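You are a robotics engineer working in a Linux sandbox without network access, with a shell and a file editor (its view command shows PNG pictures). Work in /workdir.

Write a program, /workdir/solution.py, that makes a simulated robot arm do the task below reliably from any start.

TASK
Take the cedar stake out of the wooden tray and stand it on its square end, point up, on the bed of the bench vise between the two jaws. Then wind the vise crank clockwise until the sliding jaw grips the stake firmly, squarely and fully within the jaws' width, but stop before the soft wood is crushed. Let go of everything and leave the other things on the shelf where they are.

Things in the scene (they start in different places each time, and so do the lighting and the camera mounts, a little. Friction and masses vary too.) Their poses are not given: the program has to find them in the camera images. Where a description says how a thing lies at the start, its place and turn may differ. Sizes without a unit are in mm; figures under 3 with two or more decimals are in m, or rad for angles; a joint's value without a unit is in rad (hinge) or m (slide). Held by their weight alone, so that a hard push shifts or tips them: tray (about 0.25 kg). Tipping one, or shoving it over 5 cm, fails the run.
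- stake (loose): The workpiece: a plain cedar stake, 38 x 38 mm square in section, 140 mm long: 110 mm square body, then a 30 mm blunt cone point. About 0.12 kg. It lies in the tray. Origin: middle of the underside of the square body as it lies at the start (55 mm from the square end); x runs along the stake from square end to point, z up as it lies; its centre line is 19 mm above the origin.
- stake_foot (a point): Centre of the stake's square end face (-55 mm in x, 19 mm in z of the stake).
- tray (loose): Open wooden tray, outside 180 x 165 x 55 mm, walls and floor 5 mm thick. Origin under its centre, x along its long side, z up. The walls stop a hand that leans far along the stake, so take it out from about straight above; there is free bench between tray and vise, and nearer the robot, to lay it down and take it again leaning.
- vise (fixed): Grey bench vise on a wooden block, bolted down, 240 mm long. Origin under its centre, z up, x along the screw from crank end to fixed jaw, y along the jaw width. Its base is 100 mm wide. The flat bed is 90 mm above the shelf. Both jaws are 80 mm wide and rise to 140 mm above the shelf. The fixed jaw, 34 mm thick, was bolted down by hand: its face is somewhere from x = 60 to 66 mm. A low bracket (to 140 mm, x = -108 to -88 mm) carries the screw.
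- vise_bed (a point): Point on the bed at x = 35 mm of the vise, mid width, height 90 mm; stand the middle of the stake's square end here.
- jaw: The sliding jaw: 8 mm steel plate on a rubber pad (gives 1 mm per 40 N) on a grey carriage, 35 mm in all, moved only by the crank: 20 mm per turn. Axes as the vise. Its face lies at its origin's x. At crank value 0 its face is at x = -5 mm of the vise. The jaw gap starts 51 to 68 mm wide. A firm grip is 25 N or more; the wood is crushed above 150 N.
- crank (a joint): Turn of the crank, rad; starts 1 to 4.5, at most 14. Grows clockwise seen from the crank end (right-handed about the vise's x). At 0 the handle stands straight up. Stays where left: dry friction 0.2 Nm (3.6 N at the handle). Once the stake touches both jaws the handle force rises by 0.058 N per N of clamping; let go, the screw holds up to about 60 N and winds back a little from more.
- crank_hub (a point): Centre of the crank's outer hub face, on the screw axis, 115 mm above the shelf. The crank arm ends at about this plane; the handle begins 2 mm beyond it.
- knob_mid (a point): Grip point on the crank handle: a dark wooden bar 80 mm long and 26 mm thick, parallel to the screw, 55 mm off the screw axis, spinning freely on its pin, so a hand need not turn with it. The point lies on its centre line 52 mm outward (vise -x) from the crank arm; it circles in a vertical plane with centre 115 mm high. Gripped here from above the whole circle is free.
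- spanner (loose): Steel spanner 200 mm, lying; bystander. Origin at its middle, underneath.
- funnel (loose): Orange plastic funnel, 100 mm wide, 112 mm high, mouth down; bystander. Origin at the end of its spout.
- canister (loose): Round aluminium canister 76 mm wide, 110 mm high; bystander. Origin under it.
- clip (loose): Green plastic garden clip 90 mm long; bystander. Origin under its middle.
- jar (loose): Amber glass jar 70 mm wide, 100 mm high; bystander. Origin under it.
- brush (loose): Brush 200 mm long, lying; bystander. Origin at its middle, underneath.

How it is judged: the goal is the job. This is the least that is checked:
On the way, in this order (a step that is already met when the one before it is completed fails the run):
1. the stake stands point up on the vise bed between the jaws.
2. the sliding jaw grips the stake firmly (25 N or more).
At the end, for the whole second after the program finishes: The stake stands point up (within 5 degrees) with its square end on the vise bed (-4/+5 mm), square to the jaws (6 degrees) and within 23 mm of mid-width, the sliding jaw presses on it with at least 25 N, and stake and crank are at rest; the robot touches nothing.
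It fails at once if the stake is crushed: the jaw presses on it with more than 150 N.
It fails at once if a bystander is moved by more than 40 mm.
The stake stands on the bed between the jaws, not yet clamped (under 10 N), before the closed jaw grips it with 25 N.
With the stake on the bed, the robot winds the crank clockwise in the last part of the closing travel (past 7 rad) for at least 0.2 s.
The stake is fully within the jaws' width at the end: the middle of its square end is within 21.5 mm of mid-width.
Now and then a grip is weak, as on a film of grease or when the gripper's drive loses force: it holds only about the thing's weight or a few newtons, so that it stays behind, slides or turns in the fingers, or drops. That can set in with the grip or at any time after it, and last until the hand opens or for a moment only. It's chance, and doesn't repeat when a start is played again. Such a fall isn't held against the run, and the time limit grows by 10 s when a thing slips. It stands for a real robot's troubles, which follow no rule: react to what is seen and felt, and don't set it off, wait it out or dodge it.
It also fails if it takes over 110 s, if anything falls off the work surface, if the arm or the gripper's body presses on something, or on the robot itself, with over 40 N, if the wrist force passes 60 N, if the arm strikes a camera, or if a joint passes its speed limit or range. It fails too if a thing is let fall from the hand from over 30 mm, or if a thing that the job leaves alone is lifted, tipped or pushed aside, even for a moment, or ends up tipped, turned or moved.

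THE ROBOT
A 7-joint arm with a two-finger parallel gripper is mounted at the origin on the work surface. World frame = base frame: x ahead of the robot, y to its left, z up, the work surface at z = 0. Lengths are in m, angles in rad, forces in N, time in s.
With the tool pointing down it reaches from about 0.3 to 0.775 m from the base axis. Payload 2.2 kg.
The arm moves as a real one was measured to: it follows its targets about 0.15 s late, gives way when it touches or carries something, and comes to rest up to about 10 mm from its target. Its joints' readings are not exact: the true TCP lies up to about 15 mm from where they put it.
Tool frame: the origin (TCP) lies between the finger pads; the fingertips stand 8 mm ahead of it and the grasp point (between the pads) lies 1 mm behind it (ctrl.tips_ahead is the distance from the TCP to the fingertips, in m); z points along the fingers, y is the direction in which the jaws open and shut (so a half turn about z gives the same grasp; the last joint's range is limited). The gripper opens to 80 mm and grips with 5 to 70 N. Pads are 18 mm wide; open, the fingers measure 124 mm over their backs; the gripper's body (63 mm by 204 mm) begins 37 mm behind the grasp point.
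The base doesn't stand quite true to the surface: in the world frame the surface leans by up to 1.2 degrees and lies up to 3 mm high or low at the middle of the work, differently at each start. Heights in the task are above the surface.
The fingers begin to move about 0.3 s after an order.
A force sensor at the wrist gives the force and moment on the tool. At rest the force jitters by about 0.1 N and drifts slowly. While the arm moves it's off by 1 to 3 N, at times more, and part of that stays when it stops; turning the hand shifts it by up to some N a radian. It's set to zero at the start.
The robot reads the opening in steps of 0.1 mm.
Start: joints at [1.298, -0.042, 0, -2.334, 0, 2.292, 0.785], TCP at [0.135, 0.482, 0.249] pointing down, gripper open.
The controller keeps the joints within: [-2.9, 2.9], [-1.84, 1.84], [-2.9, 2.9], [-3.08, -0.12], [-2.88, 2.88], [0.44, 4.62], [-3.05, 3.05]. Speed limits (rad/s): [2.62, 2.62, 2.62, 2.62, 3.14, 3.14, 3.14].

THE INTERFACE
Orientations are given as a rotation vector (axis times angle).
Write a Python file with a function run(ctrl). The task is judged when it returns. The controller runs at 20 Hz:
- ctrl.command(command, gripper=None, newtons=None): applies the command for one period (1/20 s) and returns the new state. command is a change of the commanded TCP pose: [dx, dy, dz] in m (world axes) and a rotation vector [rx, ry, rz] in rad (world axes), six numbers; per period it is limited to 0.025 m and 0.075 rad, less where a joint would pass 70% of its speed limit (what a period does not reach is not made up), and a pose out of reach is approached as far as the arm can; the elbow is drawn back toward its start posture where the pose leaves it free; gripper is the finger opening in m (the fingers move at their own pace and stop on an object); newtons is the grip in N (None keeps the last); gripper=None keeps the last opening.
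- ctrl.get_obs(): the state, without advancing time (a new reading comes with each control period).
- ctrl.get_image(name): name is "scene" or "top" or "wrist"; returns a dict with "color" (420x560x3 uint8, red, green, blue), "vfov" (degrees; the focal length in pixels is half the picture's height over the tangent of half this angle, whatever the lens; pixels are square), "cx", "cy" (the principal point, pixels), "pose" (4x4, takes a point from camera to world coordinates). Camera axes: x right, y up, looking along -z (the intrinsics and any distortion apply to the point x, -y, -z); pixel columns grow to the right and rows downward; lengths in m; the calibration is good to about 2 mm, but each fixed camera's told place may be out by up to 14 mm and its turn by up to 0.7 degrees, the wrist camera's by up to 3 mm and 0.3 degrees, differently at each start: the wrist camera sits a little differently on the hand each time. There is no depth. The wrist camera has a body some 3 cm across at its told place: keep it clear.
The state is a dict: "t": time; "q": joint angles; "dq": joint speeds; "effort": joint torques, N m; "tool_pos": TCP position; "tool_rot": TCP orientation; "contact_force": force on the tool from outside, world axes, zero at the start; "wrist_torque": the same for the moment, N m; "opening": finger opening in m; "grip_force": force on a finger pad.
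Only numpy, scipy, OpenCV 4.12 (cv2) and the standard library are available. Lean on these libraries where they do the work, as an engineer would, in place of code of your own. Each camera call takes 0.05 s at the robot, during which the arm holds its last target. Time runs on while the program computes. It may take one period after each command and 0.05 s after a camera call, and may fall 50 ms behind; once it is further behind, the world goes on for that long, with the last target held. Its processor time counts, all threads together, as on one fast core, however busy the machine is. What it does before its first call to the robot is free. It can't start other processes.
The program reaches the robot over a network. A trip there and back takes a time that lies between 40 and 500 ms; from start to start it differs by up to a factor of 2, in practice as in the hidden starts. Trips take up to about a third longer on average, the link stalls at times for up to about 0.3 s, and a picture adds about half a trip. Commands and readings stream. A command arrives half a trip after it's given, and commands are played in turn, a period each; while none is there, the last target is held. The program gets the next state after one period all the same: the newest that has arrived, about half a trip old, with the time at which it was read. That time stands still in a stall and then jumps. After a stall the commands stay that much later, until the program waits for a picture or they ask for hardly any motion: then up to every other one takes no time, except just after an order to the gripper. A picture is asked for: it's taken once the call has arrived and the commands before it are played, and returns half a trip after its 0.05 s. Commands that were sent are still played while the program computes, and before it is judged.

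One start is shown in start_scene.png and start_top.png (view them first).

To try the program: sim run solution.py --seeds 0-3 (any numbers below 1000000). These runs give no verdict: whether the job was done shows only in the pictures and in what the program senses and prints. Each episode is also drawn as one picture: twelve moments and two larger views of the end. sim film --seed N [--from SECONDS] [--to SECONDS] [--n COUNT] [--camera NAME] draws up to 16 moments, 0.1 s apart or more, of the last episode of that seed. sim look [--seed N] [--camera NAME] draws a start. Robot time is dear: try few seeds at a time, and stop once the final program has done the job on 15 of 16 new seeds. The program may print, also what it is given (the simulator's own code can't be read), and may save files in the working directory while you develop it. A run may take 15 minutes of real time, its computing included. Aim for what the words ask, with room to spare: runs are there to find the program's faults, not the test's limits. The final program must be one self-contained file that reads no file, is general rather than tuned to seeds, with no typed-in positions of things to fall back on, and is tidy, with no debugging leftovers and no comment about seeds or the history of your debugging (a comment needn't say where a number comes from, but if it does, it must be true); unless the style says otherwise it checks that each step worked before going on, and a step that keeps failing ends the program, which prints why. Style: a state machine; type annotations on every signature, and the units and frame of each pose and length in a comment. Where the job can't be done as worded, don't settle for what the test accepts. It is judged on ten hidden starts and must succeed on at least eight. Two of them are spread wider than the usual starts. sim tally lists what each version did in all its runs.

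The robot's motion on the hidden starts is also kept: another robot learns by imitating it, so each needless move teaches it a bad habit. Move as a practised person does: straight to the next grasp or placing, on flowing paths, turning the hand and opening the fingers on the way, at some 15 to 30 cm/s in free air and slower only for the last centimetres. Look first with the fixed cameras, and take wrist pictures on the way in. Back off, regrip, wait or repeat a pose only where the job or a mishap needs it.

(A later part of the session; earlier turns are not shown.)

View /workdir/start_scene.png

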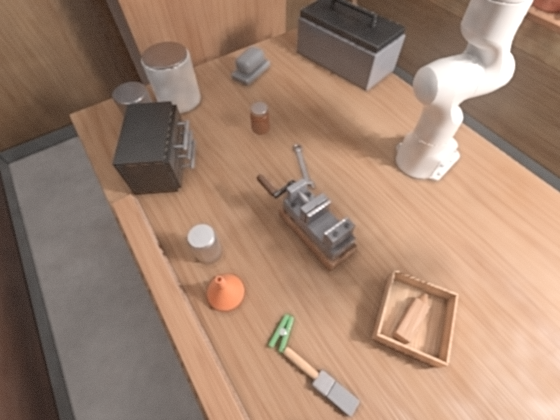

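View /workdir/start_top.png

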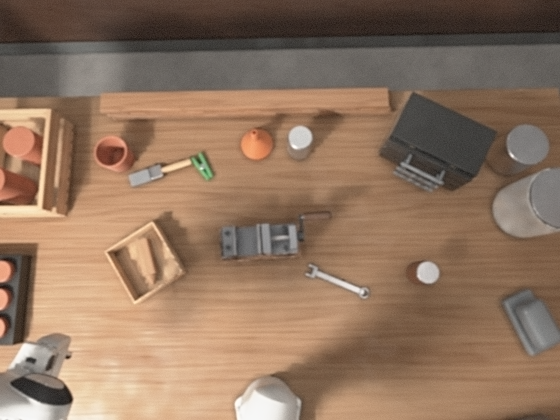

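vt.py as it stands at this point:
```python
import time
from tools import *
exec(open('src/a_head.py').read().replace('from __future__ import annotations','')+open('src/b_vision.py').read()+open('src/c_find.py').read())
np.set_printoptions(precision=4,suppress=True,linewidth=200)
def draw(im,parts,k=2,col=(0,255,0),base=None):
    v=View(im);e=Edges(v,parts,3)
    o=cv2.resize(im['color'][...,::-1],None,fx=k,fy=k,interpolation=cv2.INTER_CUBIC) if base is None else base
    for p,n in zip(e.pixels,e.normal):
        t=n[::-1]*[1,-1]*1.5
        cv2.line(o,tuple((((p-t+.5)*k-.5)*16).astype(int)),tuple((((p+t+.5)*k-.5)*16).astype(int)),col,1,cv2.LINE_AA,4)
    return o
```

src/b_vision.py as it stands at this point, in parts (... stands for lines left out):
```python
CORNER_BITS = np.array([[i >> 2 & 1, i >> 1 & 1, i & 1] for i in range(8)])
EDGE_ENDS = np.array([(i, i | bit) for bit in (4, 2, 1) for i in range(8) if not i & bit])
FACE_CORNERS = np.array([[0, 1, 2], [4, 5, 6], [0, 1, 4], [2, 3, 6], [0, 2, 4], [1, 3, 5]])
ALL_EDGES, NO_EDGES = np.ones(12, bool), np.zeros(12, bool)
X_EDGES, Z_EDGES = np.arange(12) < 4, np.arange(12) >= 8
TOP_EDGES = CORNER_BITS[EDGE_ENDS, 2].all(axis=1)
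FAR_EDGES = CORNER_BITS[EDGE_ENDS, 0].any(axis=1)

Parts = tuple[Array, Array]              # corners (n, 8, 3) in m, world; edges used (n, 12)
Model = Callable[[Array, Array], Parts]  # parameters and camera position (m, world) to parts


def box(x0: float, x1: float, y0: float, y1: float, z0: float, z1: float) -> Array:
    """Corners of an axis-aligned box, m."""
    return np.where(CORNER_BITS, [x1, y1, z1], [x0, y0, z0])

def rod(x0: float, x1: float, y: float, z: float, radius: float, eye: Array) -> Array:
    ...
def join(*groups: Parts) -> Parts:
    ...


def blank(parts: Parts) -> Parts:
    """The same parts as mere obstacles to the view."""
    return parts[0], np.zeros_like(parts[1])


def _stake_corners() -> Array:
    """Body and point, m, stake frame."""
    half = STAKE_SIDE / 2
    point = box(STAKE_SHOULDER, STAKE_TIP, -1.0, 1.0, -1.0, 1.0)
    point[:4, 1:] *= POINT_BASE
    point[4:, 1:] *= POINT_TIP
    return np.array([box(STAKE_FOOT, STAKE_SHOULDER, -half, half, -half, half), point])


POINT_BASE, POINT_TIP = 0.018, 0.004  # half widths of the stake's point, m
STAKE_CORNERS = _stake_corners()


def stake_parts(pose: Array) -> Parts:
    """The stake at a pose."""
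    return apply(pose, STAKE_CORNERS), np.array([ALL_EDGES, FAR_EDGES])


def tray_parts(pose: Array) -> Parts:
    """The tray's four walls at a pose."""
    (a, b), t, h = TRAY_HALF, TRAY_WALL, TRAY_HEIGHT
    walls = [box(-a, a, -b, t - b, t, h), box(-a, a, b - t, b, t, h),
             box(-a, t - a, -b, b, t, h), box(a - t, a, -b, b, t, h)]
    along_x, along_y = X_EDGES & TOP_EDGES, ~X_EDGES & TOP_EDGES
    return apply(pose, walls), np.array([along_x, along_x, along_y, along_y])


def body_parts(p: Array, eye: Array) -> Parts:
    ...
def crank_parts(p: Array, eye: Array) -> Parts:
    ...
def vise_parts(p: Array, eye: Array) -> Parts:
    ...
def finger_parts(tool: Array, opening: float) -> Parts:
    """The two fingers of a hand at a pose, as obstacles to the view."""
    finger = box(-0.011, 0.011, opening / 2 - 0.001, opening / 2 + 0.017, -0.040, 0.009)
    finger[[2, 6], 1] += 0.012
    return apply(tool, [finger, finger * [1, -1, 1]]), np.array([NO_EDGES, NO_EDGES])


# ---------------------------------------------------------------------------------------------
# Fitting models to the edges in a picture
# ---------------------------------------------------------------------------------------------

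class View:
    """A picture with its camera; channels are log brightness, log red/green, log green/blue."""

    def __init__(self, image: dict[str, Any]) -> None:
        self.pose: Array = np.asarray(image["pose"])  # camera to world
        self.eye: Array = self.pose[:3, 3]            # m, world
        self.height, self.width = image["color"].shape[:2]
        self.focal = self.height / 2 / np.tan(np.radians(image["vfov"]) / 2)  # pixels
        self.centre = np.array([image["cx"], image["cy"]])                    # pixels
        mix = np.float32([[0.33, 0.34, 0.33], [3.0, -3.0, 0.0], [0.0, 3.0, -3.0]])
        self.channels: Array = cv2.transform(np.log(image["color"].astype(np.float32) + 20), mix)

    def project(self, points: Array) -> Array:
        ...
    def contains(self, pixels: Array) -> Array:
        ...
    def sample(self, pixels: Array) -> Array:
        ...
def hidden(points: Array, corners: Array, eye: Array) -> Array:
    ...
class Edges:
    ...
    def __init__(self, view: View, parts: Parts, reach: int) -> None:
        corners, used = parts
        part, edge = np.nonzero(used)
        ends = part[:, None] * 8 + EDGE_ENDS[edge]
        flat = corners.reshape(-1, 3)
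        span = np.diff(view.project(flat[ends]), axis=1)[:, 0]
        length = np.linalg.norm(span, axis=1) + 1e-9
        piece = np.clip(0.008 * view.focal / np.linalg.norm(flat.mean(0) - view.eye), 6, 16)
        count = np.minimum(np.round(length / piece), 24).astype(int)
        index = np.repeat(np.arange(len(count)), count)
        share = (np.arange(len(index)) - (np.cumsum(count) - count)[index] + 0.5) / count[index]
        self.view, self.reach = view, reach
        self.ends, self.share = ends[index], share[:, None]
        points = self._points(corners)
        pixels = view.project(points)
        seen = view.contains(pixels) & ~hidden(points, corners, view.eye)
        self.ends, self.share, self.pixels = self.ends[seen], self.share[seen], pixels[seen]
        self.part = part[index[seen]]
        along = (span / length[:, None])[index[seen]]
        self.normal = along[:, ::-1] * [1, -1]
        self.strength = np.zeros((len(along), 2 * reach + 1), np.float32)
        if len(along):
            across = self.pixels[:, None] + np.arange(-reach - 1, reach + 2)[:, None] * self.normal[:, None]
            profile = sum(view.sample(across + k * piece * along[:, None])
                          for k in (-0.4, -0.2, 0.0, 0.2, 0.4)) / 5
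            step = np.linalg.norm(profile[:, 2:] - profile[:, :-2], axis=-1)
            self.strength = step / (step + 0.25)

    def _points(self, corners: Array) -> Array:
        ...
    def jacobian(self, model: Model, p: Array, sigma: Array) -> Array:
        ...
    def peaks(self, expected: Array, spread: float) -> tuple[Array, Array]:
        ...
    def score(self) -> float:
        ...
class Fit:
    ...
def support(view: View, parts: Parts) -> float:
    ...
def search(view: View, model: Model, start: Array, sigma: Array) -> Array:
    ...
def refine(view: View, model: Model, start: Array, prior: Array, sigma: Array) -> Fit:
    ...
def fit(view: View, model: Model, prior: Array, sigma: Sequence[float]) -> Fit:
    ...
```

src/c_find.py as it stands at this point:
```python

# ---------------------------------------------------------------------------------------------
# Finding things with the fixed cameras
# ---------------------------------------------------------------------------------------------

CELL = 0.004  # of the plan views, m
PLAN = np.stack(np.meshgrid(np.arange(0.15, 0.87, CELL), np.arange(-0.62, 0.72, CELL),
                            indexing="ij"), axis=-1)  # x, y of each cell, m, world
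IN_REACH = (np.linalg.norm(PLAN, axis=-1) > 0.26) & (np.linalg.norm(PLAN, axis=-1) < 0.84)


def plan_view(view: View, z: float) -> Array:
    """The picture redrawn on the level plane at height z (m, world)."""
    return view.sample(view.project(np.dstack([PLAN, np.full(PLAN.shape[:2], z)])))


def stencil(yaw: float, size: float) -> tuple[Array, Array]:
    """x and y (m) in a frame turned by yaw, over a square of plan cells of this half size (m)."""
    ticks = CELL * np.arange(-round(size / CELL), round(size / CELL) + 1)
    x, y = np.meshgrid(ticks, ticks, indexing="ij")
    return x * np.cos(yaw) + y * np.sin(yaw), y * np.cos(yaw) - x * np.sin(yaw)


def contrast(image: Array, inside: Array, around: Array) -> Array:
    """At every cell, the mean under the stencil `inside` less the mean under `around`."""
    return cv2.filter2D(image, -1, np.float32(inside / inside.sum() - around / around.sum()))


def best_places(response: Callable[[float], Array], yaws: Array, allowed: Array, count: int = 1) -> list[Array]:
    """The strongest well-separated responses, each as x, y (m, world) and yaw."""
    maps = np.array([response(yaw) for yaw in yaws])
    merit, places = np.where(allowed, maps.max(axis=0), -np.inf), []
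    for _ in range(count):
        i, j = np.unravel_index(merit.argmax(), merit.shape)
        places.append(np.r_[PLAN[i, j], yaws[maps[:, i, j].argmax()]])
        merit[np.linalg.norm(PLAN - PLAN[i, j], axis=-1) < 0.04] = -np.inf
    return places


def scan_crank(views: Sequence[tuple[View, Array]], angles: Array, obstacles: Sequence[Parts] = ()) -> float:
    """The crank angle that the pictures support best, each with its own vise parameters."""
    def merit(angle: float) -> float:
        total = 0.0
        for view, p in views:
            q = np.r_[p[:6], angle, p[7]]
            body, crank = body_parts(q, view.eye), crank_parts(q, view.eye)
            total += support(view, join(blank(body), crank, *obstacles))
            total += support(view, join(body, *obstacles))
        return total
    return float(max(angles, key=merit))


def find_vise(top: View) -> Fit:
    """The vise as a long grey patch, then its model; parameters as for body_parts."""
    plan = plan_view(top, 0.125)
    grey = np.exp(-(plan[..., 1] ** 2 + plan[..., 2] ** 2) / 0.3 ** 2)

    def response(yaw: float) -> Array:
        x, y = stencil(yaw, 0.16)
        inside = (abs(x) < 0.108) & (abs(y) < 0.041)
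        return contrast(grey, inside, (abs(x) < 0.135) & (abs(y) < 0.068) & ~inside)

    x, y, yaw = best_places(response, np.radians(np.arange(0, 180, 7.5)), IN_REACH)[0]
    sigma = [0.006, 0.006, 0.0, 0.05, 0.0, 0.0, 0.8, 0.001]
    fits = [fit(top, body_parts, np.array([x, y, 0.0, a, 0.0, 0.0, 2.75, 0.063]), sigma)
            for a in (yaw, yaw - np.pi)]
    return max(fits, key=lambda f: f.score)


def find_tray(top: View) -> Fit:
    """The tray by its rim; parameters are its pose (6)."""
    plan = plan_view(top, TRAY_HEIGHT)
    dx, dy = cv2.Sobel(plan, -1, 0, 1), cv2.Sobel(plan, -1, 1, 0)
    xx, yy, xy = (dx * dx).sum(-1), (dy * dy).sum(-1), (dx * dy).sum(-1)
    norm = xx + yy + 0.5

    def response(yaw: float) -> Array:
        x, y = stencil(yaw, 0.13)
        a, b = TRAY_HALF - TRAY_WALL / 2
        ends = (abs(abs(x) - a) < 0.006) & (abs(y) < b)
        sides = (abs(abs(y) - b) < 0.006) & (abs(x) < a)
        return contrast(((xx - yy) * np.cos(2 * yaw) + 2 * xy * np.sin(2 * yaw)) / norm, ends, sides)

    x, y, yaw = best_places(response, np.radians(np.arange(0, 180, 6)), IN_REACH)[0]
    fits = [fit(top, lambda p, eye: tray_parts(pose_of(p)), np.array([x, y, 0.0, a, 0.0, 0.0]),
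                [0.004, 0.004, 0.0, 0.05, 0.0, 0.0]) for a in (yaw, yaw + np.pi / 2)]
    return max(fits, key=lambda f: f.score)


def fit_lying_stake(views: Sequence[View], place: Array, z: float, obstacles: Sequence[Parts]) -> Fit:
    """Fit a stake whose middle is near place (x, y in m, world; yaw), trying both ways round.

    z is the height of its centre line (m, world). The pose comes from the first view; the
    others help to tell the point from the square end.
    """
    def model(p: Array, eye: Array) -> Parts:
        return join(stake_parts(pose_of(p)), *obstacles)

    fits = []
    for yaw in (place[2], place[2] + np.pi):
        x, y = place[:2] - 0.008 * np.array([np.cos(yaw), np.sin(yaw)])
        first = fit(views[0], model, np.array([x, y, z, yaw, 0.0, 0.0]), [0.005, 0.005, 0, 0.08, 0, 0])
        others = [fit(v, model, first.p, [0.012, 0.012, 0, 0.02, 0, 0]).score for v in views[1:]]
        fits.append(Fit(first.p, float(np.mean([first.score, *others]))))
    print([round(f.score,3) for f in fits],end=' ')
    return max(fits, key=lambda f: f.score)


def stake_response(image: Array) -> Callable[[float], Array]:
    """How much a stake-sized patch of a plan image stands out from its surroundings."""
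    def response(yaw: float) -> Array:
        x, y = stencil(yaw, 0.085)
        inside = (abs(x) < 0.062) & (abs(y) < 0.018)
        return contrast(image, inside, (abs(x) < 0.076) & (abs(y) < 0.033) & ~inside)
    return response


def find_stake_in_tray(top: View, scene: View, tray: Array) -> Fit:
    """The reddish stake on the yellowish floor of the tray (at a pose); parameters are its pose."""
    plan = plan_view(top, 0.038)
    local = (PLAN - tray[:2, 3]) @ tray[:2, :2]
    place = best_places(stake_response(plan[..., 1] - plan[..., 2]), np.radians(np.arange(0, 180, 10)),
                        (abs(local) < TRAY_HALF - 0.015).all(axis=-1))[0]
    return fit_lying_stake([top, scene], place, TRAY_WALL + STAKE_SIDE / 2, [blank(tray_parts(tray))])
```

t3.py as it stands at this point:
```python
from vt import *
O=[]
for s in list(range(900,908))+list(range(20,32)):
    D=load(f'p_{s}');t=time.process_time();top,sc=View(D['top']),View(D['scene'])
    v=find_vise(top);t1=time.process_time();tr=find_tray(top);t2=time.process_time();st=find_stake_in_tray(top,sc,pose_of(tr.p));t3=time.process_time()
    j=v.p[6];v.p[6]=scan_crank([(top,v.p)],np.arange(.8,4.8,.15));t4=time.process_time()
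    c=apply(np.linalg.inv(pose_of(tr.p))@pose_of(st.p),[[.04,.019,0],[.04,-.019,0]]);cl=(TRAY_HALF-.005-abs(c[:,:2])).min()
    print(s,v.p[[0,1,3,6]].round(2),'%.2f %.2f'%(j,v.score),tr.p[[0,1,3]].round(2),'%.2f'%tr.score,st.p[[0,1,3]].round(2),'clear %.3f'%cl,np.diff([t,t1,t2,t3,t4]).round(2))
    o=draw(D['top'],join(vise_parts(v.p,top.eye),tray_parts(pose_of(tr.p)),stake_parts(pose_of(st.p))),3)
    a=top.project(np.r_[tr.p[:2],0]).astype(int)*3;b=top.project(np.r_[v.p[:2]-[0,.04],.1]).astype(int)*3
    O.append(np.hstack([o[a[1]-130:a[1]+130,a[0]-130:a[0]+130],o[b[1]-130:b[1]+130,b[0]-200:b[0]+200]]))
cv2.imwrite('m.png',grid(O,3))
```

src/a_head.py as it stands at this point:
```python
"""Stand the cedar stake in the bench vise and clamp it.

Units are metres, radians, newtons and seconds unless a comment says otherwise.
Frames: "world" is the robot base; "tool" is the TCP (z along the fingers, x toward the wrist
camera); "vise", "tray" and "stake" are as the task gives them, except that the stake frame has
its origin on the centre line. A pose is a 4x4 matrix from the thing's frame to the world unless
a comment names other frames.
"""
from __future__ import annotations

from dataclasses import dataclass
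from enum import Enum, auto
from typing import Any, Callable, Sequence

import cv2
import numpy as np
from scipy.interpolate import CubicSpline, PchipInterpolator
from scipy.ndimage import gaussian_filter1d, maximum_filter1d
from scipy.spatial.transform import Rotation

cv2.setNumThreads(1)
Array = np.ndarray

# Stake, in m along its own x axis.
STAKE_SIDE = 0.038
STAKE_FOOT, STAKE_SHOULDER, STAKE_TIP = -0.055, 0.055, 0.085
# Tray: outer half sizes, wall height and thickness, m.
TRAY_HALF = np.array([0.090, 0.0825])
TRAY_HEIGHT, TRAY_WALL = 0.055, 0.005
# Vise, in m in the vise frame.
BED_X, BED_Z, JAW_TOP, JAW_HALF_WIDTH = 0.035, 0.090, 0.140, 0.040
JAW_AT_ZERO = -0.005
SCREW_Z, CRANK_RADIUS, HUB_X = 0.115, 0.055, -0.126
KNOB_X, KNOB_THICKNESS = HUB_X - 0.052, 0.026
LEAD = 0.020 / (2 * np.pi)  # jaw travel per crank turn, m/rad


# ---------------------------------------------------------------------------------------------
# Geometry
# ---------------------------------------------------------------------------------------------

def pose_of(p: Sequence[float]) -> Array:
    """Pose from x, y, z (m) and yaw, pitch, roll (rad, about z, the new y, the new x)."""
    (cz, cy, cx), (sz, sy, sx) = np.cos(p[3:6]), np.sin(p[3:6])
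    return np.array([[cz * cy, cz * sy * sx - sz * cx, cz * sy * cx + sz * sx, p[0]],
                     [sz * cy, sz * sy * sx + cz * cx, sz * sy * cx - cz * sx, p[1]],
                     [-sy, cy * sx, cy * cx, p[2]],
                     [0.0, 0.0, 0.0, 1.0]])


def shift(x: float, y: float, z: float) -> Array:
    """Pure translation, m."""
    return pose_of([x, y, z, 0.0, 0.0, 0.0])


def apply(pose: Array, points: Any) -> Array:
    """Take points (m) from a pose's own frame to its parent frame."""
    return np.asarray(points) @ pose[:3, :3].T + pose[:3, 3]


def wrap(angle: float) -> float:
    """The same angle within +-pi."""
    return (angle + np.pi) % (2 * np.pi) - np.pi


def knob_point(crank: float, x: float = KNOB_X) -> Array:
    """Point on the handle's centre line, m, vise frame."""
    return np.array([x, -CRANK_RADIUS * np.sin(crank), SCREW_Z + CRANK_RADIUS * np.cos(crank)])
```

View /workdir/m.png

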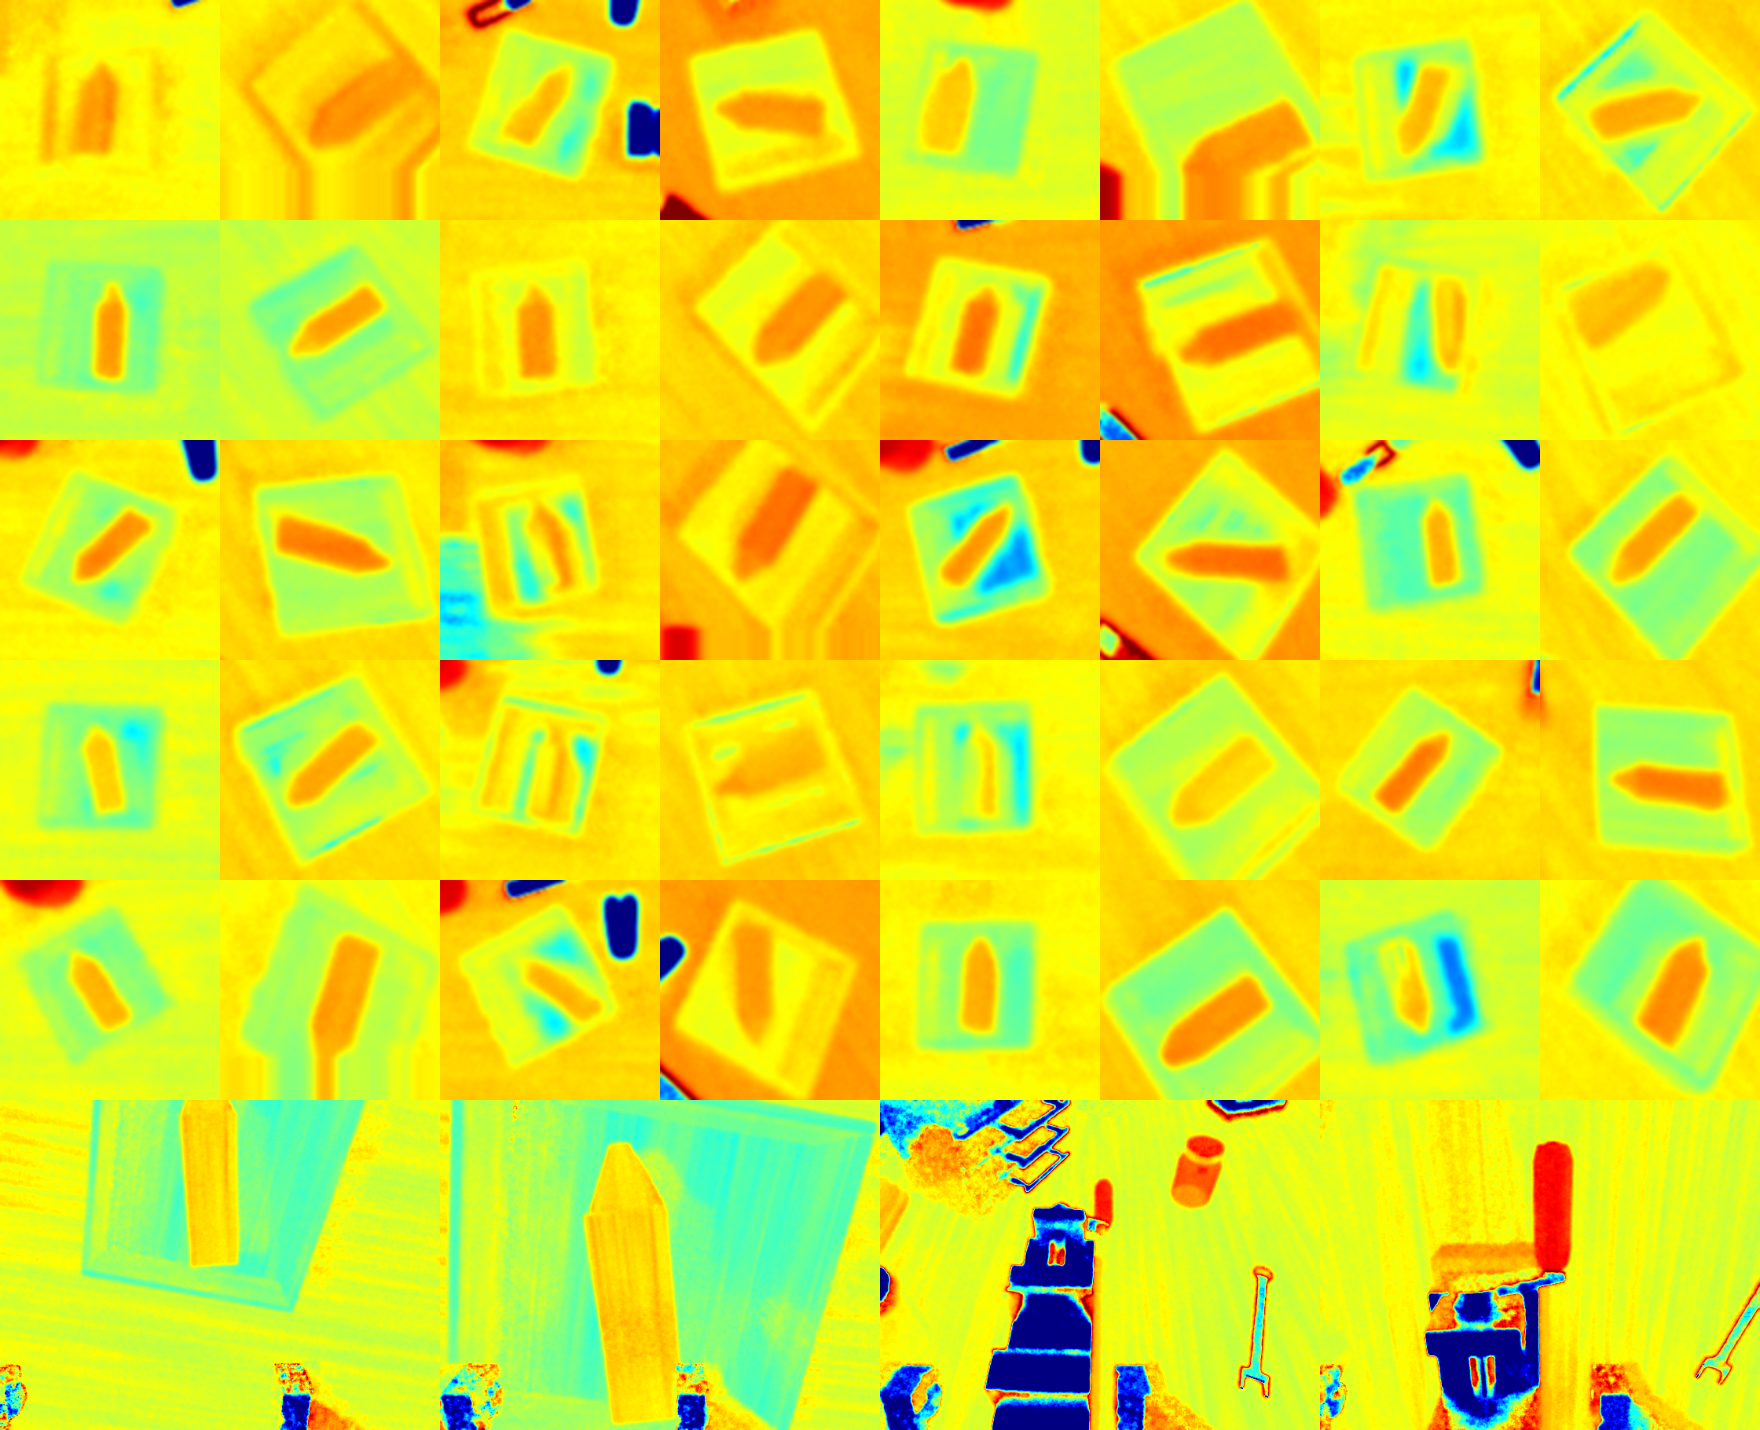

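```bash
cd /workdir; python3 - <<'E'
s=open('src/b_vision.py').read()
s=s.replace('''    """A picture with its camera; channels are log brightness, log red/green, log green/blue."""''','''    """A picture with its camera.

    Its channels are log brightness, log red/green, log green/blue, and a hue that shadows
    hardly change: about 0.45 for the tray and 0.57 for the stake.
    """''')
s=s.replace('''        self.channels: Array = cv2.transform(np.log(image["color"].astype(np.float32) + 20), mix)
''','''        colour = image["color"].astype(np.float32)
        red, green, blue = cv2.split(cv2.GaussianBlur(colour, (3, 3), 0.6))
        hue = np.clip((red - green) / np.maximum(red - blue, 12), 0.3, 0.8)
        self.channels: Array = np.dstack([cv2.transform(np.log(colour + 20), mix), hue])
''')
s=s.replace('''Parts = tuple[Array, Array]              # corners (n, 8, 3) in m, world; edges used (n, 12)
''','''Parts = tuple[Array, Array]              # corners (n, 8, 3) in m, world; use of each edge (n, 12)
''').replace("Model = Callable","CEDAR = 2                                # use of an edge: 0 none, 1 plain, 2 on the stake\nModel = Callable")
s=s.replace("np.array([ALL_EDGES, FAR_EDGES])","CEDAR * np.array([ALL_EDGES, FAR_EDGES])")
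s=s.replace('''            step = np.linalg.norm(profile[:, 2:] - profile[:, :-2], axis=-1)
            self.strength = step / (step + 0.25)
''','''            steps = profile[:, 2:] - profile[:, :-2]
            step = np.linalg.norm(steps[..., :3], axis=-1)
            self.strength = step / (step + 0.25)
            cedar = used[part, edge][index[seen]] == CEDAR
            if cedar.any():
                self._weigh_by_hue(cedar, corners[(used == CEDAR).any(axis=1)], steps[..., 3])

    def _weigh_by_hue(self, cedar: Array, corners: Array, hue_steps: Array) -> None:
        """On the stake's outline, favour edges that are redder inside, which shadows are not."""
        hull = cv2.convexHull(self.view.project(corners).reshape(-1, 2).astype(np.float32))
        for k in np.nonzero(cedar)[0]:
            ahead, behind = (cv2.pointPolygonTest(hull, tuple(self.pixels[k] + d * self.normal[k]), True)
                             for d in (2.0, -2.0))
            if min(ahead, behind) < 0:
                step = np.maximum(np.sign(ahead - behind) * hue_steps[k], 0.0)
                self.strength[k] = 0.6 * self.strength[k] + 0.7 * step / (step + 0.04)
            else:
                self.strength[k] *= 0.6
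''')
open('src/b_vision.py','w').write(s)
E
cat > src/c_find.py <<'E'

# ---------------------------------------------------------------------------------------------
# Finding things with the fixed cameras
# ---------------------------------------------------------------------------------------------

class Plan:
    """A level grid on the bench on which pictures are redrawn and searched."""

    def __init__(self, low: Sequence[float], high: Sequence[float], cell: float) -> None:
        self.cell = cell  # m
        axes = [np.arange(a, b, cell) for a, b in zip(low, high)]
        self.xy: Array = np.stack(np.meshgrid(*axes, indexing="ij"), axis=-1)  # m, world

    def pixels(self, view: View, z: float, offset: Any = 0.0) -> Array:
        """Where the cells, at height z and moved by offset (m, world), lie in a picture."""
        return view.project(np.dstack([self.xy + offset, np.full(self.xy.shape[:2], z)]))

    def stencil(self, yaw: float, size: float) -> tuple[Array, Array]:
        """x and y (m) in a frame turned by yaw, over a square of cells of this half size (m)."""
        ticks = self.cell * np.arange(-round(size / self.cell), round(size / self.cell) + 1)
        x, y = np.meshgrid(ticks, ticks, indexing="ij")
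        return x * np.cos(yaw) + y * np.sin(yaw), y * np.cos(yaw) - x * np.sin(yaw)

    def best(self, response: Callable[[float], Array], yaws: Array, allowed: Array, count: int = 1) -> list[Array]:
        """The strongest well-separated responses, each as x, y (m, world) and yaw."""
        maps = np.array([response(yaw) for yaw in yaws])
        merit, places = np.where(allowed, maps.max(axis=0), -np.inf), []
        for _ in range(count):
            i, j = np.unravel_index(merit.argmax(), merit.shape)
            places.append(np.r_[self.xy[i, j], yaws[maps[:, i, j].argmax()]])
            merit[np.linalg.norm(self.xy - self.xy[i, j], axis=-1) < 0.06] = -np.inf
        return places


BENCH = Plan((0.15, -0.62), (0.87, 0.72), 0.004)
IN_REACH = abs(np.linalg.norm(BENCH.xy, axis=-1) - 0.55) < 0.29


def contrast(image: Array, inside: Array, around: Array) -> Array:
    """At every cell, the mean under the stencil `inside` less the mean under `around`."""
    return cv2.filter2D(image, -1, np.float32(inside / inside.sum() - around / around.sum()))


def find_vise(top: View) -> Fit:
    """The vise as a long grey patch, then its model; parameters as for body_parts."""
    plan = top.sample(BENCH.pixels(top, 0.125))
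    grey = np.exp(-(plan[..., 1] ** 2 + plan[..., 2] ** 2) / 0.3 ** 2)

    def response(yaw: float) -> Array:
        x, y = BENCH.stencil(yaw, 0.16)
        inside = (abs(x) < 0.108) & (abs(y) < 0.041)
        return contrast(grey, inside, (abs(x) < 0.135) & (abs(y) < 0.068) & ~inside)

    x, y, yaw = BENCH.best(response, np.radians(np.arange(0, 180, 7.5)), IN_REACH)[0]
    sigma = [0.006, 0.006, 0.0, 0.05, 0.0, 0.0, 0.8, 0.001]
    fits = [fit(top, body_parts, np.array([x, y, 0.0, a, 0.0, 0.0, 2.75, 0.063]), sigma)
            for a in (yaw, yaw - np.pi)]
    return max(fits, key=lambda f: f.score)


def tray_model(p: Array, eye: Array) -> Parts:
    """The tray; p is its pose (6)."""
    return tray_parts(pose_of(p))


def find_tray(top: View) -> Fit:
    """The tray by its rim; parameters are its pose (6)."""
    plan = top.sample(BENCH.pixels(top, TRAY_HEIGHT))[..., :3]
    dx, dy = cv2.Sobel(plan, -1, 0, 1), cv2.Sobel(plan, -1, 1, 0)
    xx, yy, xy = (dx * dx).sum(-1), (dy * dy).sum(-1), (dx * dy).sum(-1)
    along, diagonal = (xx - yy) / (xx + yy + 0.5), 2 * xy / (xx + yy + 0.5)

    def response(yaw: float) -> Array:
        x, y = BENCH.stencil(yaw, 0.13)
        a, b = TRAY_HALF - TRAY_WALL / 2
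        ends = (abs(abs(x) - a) < 0.006) & (abs(y) < b)
        sides = (abs(abs(y) - b) < 0.006) & (abs(x) < a)
        return contrast(np.float32(along * np.cos(2 * yaw) + diagonal * np.sin(2 * yaw)), ends, sides)

    x, y, yaw = BENCH.best(response, np.radians(np.arange(0, 180, 6)), IN_REACH)[0]
    fits = [fit(top, tray_model, np.array([x, y, 0.0, a, 0.0, 0.0]), [0.004, 0.004, 0, 0.05, 0, 0])
            for a in (yaw, yaw + np.pi / 2)]
    return max(fits, key=lambda f: f.score)


def stake_response(plan: Plan, image: Array) -> Callable[[float], Array]:
    """How much a stake-shaped patch of a plan image stands out from its surroundings."""
    def response(yaw: float) -> Array:
        x, y = plan.stencil(yaw, 0.1)
        half_width = np.interp(x, [STAKE_SHOULDER, STAKE_TIP], [0.020, 0.005])
        inside = (x > STAKE_FOOT - 0.002) & (x < STAKE_TIP) & (abs(y) < half_width)
        around = (x > STAKE_FOOT - 0.014) & (x < STAKE_TIP + 0.008) & (abs(y) < 0.032) & ~inside
        return contrast(image, inside, around)
    return response


def find_stake_in_tray(top: View, scene: View, tray: Array) -> Array:
    """The reddish stake on the yellowish floor of the tray; both are given as a pose (6)."""
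    plan = Plan(tray[:2] - 0.15, tray[:2] + 0.15, 0.003)
    z = TRAY_WALL + STAKE_SIDE / 2
    local = abs((plan.xy - tray[:2]) @ pose_of(tray)[:2, :2])
    floor = (local < TRAY_HALF - TRAY_WALL).all(axis=-1)
    scene_offset = fit(scene, tray_model, tray, [0.012, 0.012, 0, 0.01, 0, 0]).p[:2] - tray[:2]
    redness = np.zeros(floor.shape, np.float32)
    for view, offset in ((top, 0.0), (scene, scene_offset)):
        pixels = plan.pixels(view, z, offset)
        seen = floor & view.contains(pixels)
        if seen.sum() > 0.9 * floor.sum():
            hue = view.sample(pixels)[..., 3]
            low, high = np.percentile(hue[seen], [55, 93])
            redness += seen * np.clip(hue - low, 0.0, high - low)
    x, y, yaw = plan.best(stake_response(plan, redness), np.radians(np.arange(0, 360, 6)), floor)[0]
    return np.array([x, y, z, yaw, 0.0, 0.0])

E
cat > t3.py <<'E'
from vt import *
O=[]
for s in list(range(900,908))+list(range(20,32)):
    D=load(f'p_{s}');t=time.process_time();top,sc=View(D['top']),View(D['scene'])
    tr=find_tray(top);t2=time.process_time();st=find_stake_in_tray(top,sc,tr.p);t3=time.process_time()
    c=apply(np.linalg.inv(pose_of(tr.p))@pose_of(st),[[.04,.019,0],[.04,-.019,0]]);cl=(TRAY_HALF-.005-abs(c[:,:2])).min()
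    print(s,tr.p[[0,1,3]].round(2),'%.2f'%tr.score,st[[0,1,3]].round(2),'clear %.3f'%cl,np.diff([t,t2,t3]).round(2),support(top,stake_parts(pose_of(st))))
    o=draw(D['top'],join(tray_parts(pose_of(tr.p)),stake_parts(pose_of(st))),3)
    a=top.project(np.r_[tr.p[:2],0]).astype(int)*3
    O.append(o[a[1]-130:a[1]+130,a[0]-130:a[0]+130])
cv2.imwrite('m.png',grid(O,5))
D=load('e_24');I=[i for _,i in D['im']];O=[]
def m(p,eye):
    T=pose_of(p);return join(tray_parts(T),stake_parts(T@pose_of([p[6],p[7],.024,p[8],0,0])))
for k in (0,2):
    v=View(I[k]);t=time.process_time();r=fit(v,m,np.array([.49,.29,0,-.03,0,0,-.01,0,.24]),[.012,.012,.005,.02,.01,.01,.004,.004,.05]);print(r,time.process_time()-t)
    O.append(draw(I[k],m(r.p,v.eye)))
cv2.imwrite('m2.png',grid(O,2))
E
python3 t3.py
```

View /workdir/m.png

View /workdir/m2.png

```text
900 [0.51 0.46 0.02] 0.36 [0.5  0.47 6.18] clear 0.054 [0.14 0.07] 0.2582625448703766
901 [0.55 0.24 2.88] 0.37 [0.54 0.26 5.76] clear 0.050 [0.13 0.07] 0.23129694163799286
902 [0.47 0.46 2.97] 0.43 [0.46 0.51 6.07] clear 0.018 [0.12 0.07] 0.19374464452266693
903 [0.38 0.3  0.18] 0.35 [0.4  0.3  2.83] clear 0.044 [0.13 0.07] 0.22187131643295288
904 [0.46 0.25 3.06] 0.37 [0.44 0.25 0.  ] clear 0.054 [0.12 0.07] 0.3082190752029419
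905 [0.4  0.41 0.15] 0.38 [0.38 0.42 0.1 ] clear 0.048 [0.12 0.07] 0.18106891214847565
906 [0.48 0.33 2.96] 0.37 [0.46 0.34 6.07] clear 0.052 [0.14 0.07] 0.2492881864309311
907 [0.48 0.38 2.96] 0.39 [0.49 0.35 3.25] clear 0.012 [0.14 0.07] 0.20812799036502838
20 [0.52 0.27 2.78] 0.37 [0.53 0.26 2.41] clear 0.053 [0.13 0.07] 0.2794784605503082
21 [0.54 0.45 0.21] 0.38 [0.53 0.43 0.31] clear 0.054 [0.14 0.07] 0.1664167046546936
22 [0.55 0.35 0.28] 0.36 [0.54 0.37 5.65] clear 0.049 [0.14 0.07] 0.30323326587677
23 [0.57 0.26 0.18] 0.35 [0.56 0.23 0.21] clear 0.035 [0.13 0.07] 0.2484542429447174
24 [ 0.49  0.29 -0.03] 0.34 [0.48 0.29 0.21] clear 0.047 [0.13 0.07] 0.33863985538482666
25 [0.53 0.26 2.91] 0.38 [0.51 0.26 6.18] clear 0.053 [0.13 0.07] 0.20865093171596527
26 [0.41 0.42 0.07] 0.37 [0.39 0.42 0.1 ] clear 0.056 [0.13 0.07] 0.1451471447944641
27 [0.47 0.26 2.55] 0.39 [0.45 0.28 5.65] clear 0.048 [0.13 0.07] 0.2883578836917877
28 [0.54 0.43 0.56] 0.30 [0.53 0.43 0.63] clear 0.044 [0.13 0.07] 0.3586214780807495
29 [0.53 0.29 0.51] 0.32 [0.52 0.25 0.94] clear 0.051 [0.13 0.07] 0.21254274249076843
30 [0.47 0.38 0.01] 0.39 [0.46 0.39 0.  ] clear 0.053 [0.13 0.07] 0.26038259267807007
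31 [0.43 0.43 0.29] 0.36 [0.44 0.45 3.46] clear 0.043 [0.14 0.07] 0.22121404111385345
Fit(p=array([ 0.5142,  0.2725,  0.0052, -0.0162, -0.0183,  0.0099, -0.0127, -0.0005,  0.2521]), score=0.2902531325817108) 0.020295688000000034
Fit(p=array([ 0.5083,  0.2711,  0.0019, -0.0356,  0.0086,  0.001 , -0.0072,  0.0041,  0.2684]), score=0.20114243030548096) 0.020275927999999332
```

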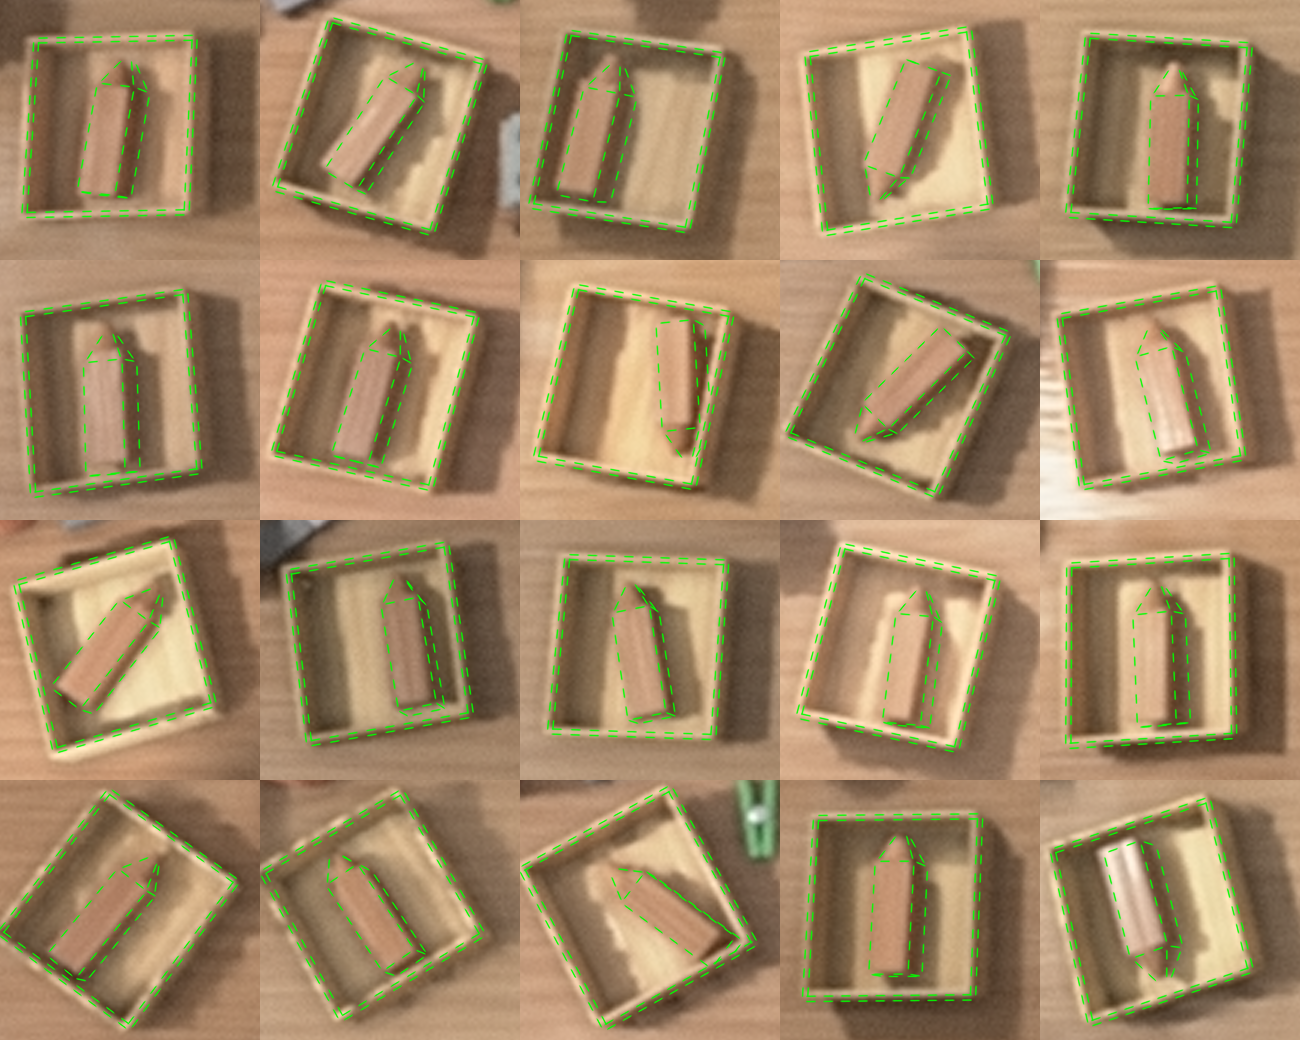

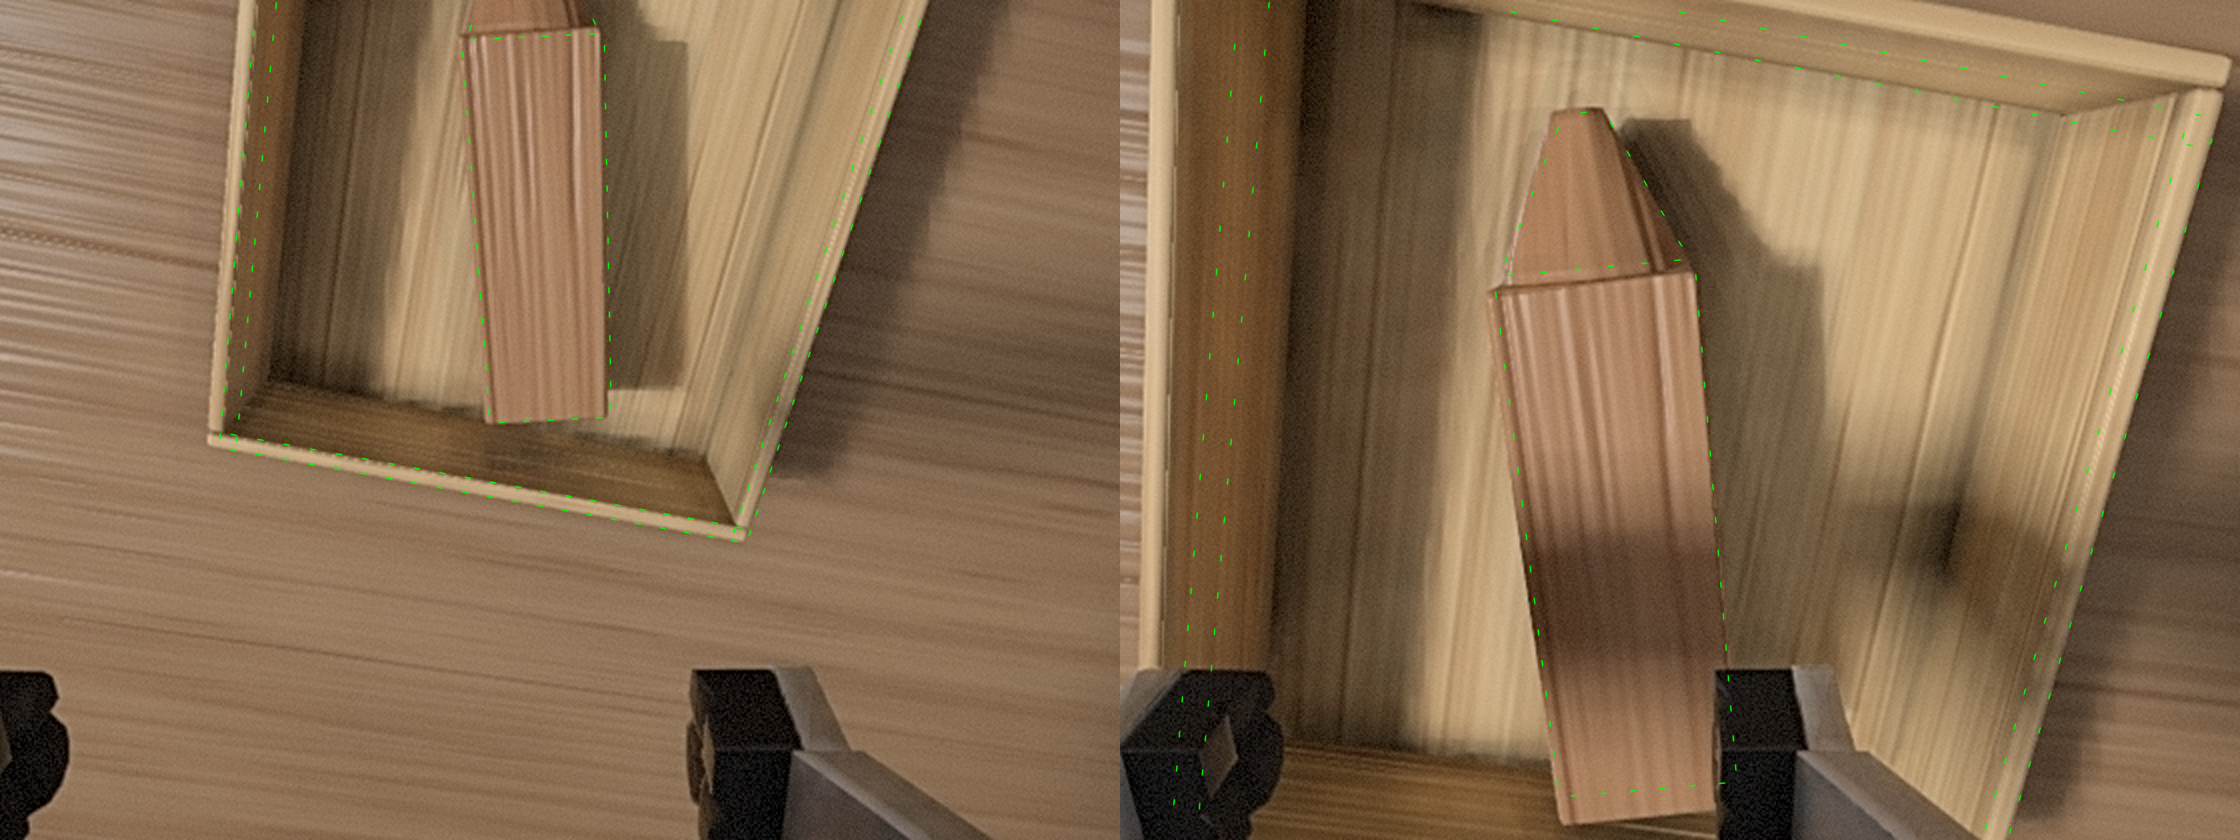

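```bash
cd /workdir; python3 - <<'E'
s=open('src/b_vision.py').read()
a=s.index("def _stake_corners");b=s.index("def tray_parts")
s=s[:a]+'''def stake_parts(pose: Array, eye: Array) -> Parts:
    """The stake at a pose: its square body and its cone."""
    half = STAKE_SIDE / 2
    body = box(STAKE_FOOT, STAKE_SHOULDER, -half, half, -half, half)
    cone = rod(STAKE_SHOULDER, STAKE_TIP, 0.0, 0.0, half, (eye - pose[:3, 3]) @ pose[:3, :3])
    cone[4:, 1:] *= TIP_RADIUS / half
    return apply(pose, [body, cone]), CEDAR * np.array([ALL_EDGES, FAR_EDGES & TOP_EDGES])


'''+s[b:]
open('src/b_vision.py','w').write(s)
s=open('src/a_head.py').read()
s=s.replace("STAKE_SIDE = 0.038\n","STAKE_SIDE, TIP_RADIUS = 0.038, 0.005\n")
open('src/a_head.py','w').write(s)
E
cat > t5.py <<'E'
from vt import *
D=load('e_24');I=[i for _,i in D['im']];O=[]
def m(p,eye):
    T=pose_of(p);return join(tray_parts(T),stake_parts(T@pose_of([p[6],p[7],.024,p[8],0,0]),eye))
for k in (0,2):
    v=View(I[k]);t=time.process_time()
    s=fit(v,lambda p,e:stake_parts(pose_of(p),e),np.array([.48,.29,.024,.21,0,0]),[.012,.012,.008,.06,0,0]);print(s)
    for a in (-.03,1.54):
      tr=fit(v,tray_model,np.array([s.p[0]+.01,s.p[1],s.p[2]-.024,a,0,0]),[.005,.005,.004,.03,.01,.01]);print(tr)
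    O.append(draw(I[k],join(tray_model(tr.p,v.eye),stake_parts(pose_of(s.p),v.eye))))
cv2.imwrite('m2.png',grid(O,2))
E
python3 t5.py
```

View /workdir/m2.png

```text
Fit(p=array([0.5009, 0.2722, 0.0293, 0.2247, 0.    , 0.    ]), score=0.3059161901473999)
Fit(p=array([ 0.5169,  0.2746,  0.0112, -0.0175, -0.0164,  0.0087]), score=0.3342083692550659)
Fit(p=array([ 0.5029,  0.2722, -0.0031,  1.5563, -0.0082, -0.0208]), score=0.3064829707145691)
Fit(p=array([0.4992, 0.2747, 0.0325, 0.235 , 0.    , 0.    ]), score=0.3197648227214813)
Fit(p=array([ 0.515 ,  0.2764,  0.0117, -0.0137, -0.0242,  0.0032]), score=0.29145073890686035)
Fit(p=array([ 0.512 ,  0.2768, -0.001 ,  1.5496,  0.0016, -0.014 ]), score=0.23736834526062012)
```

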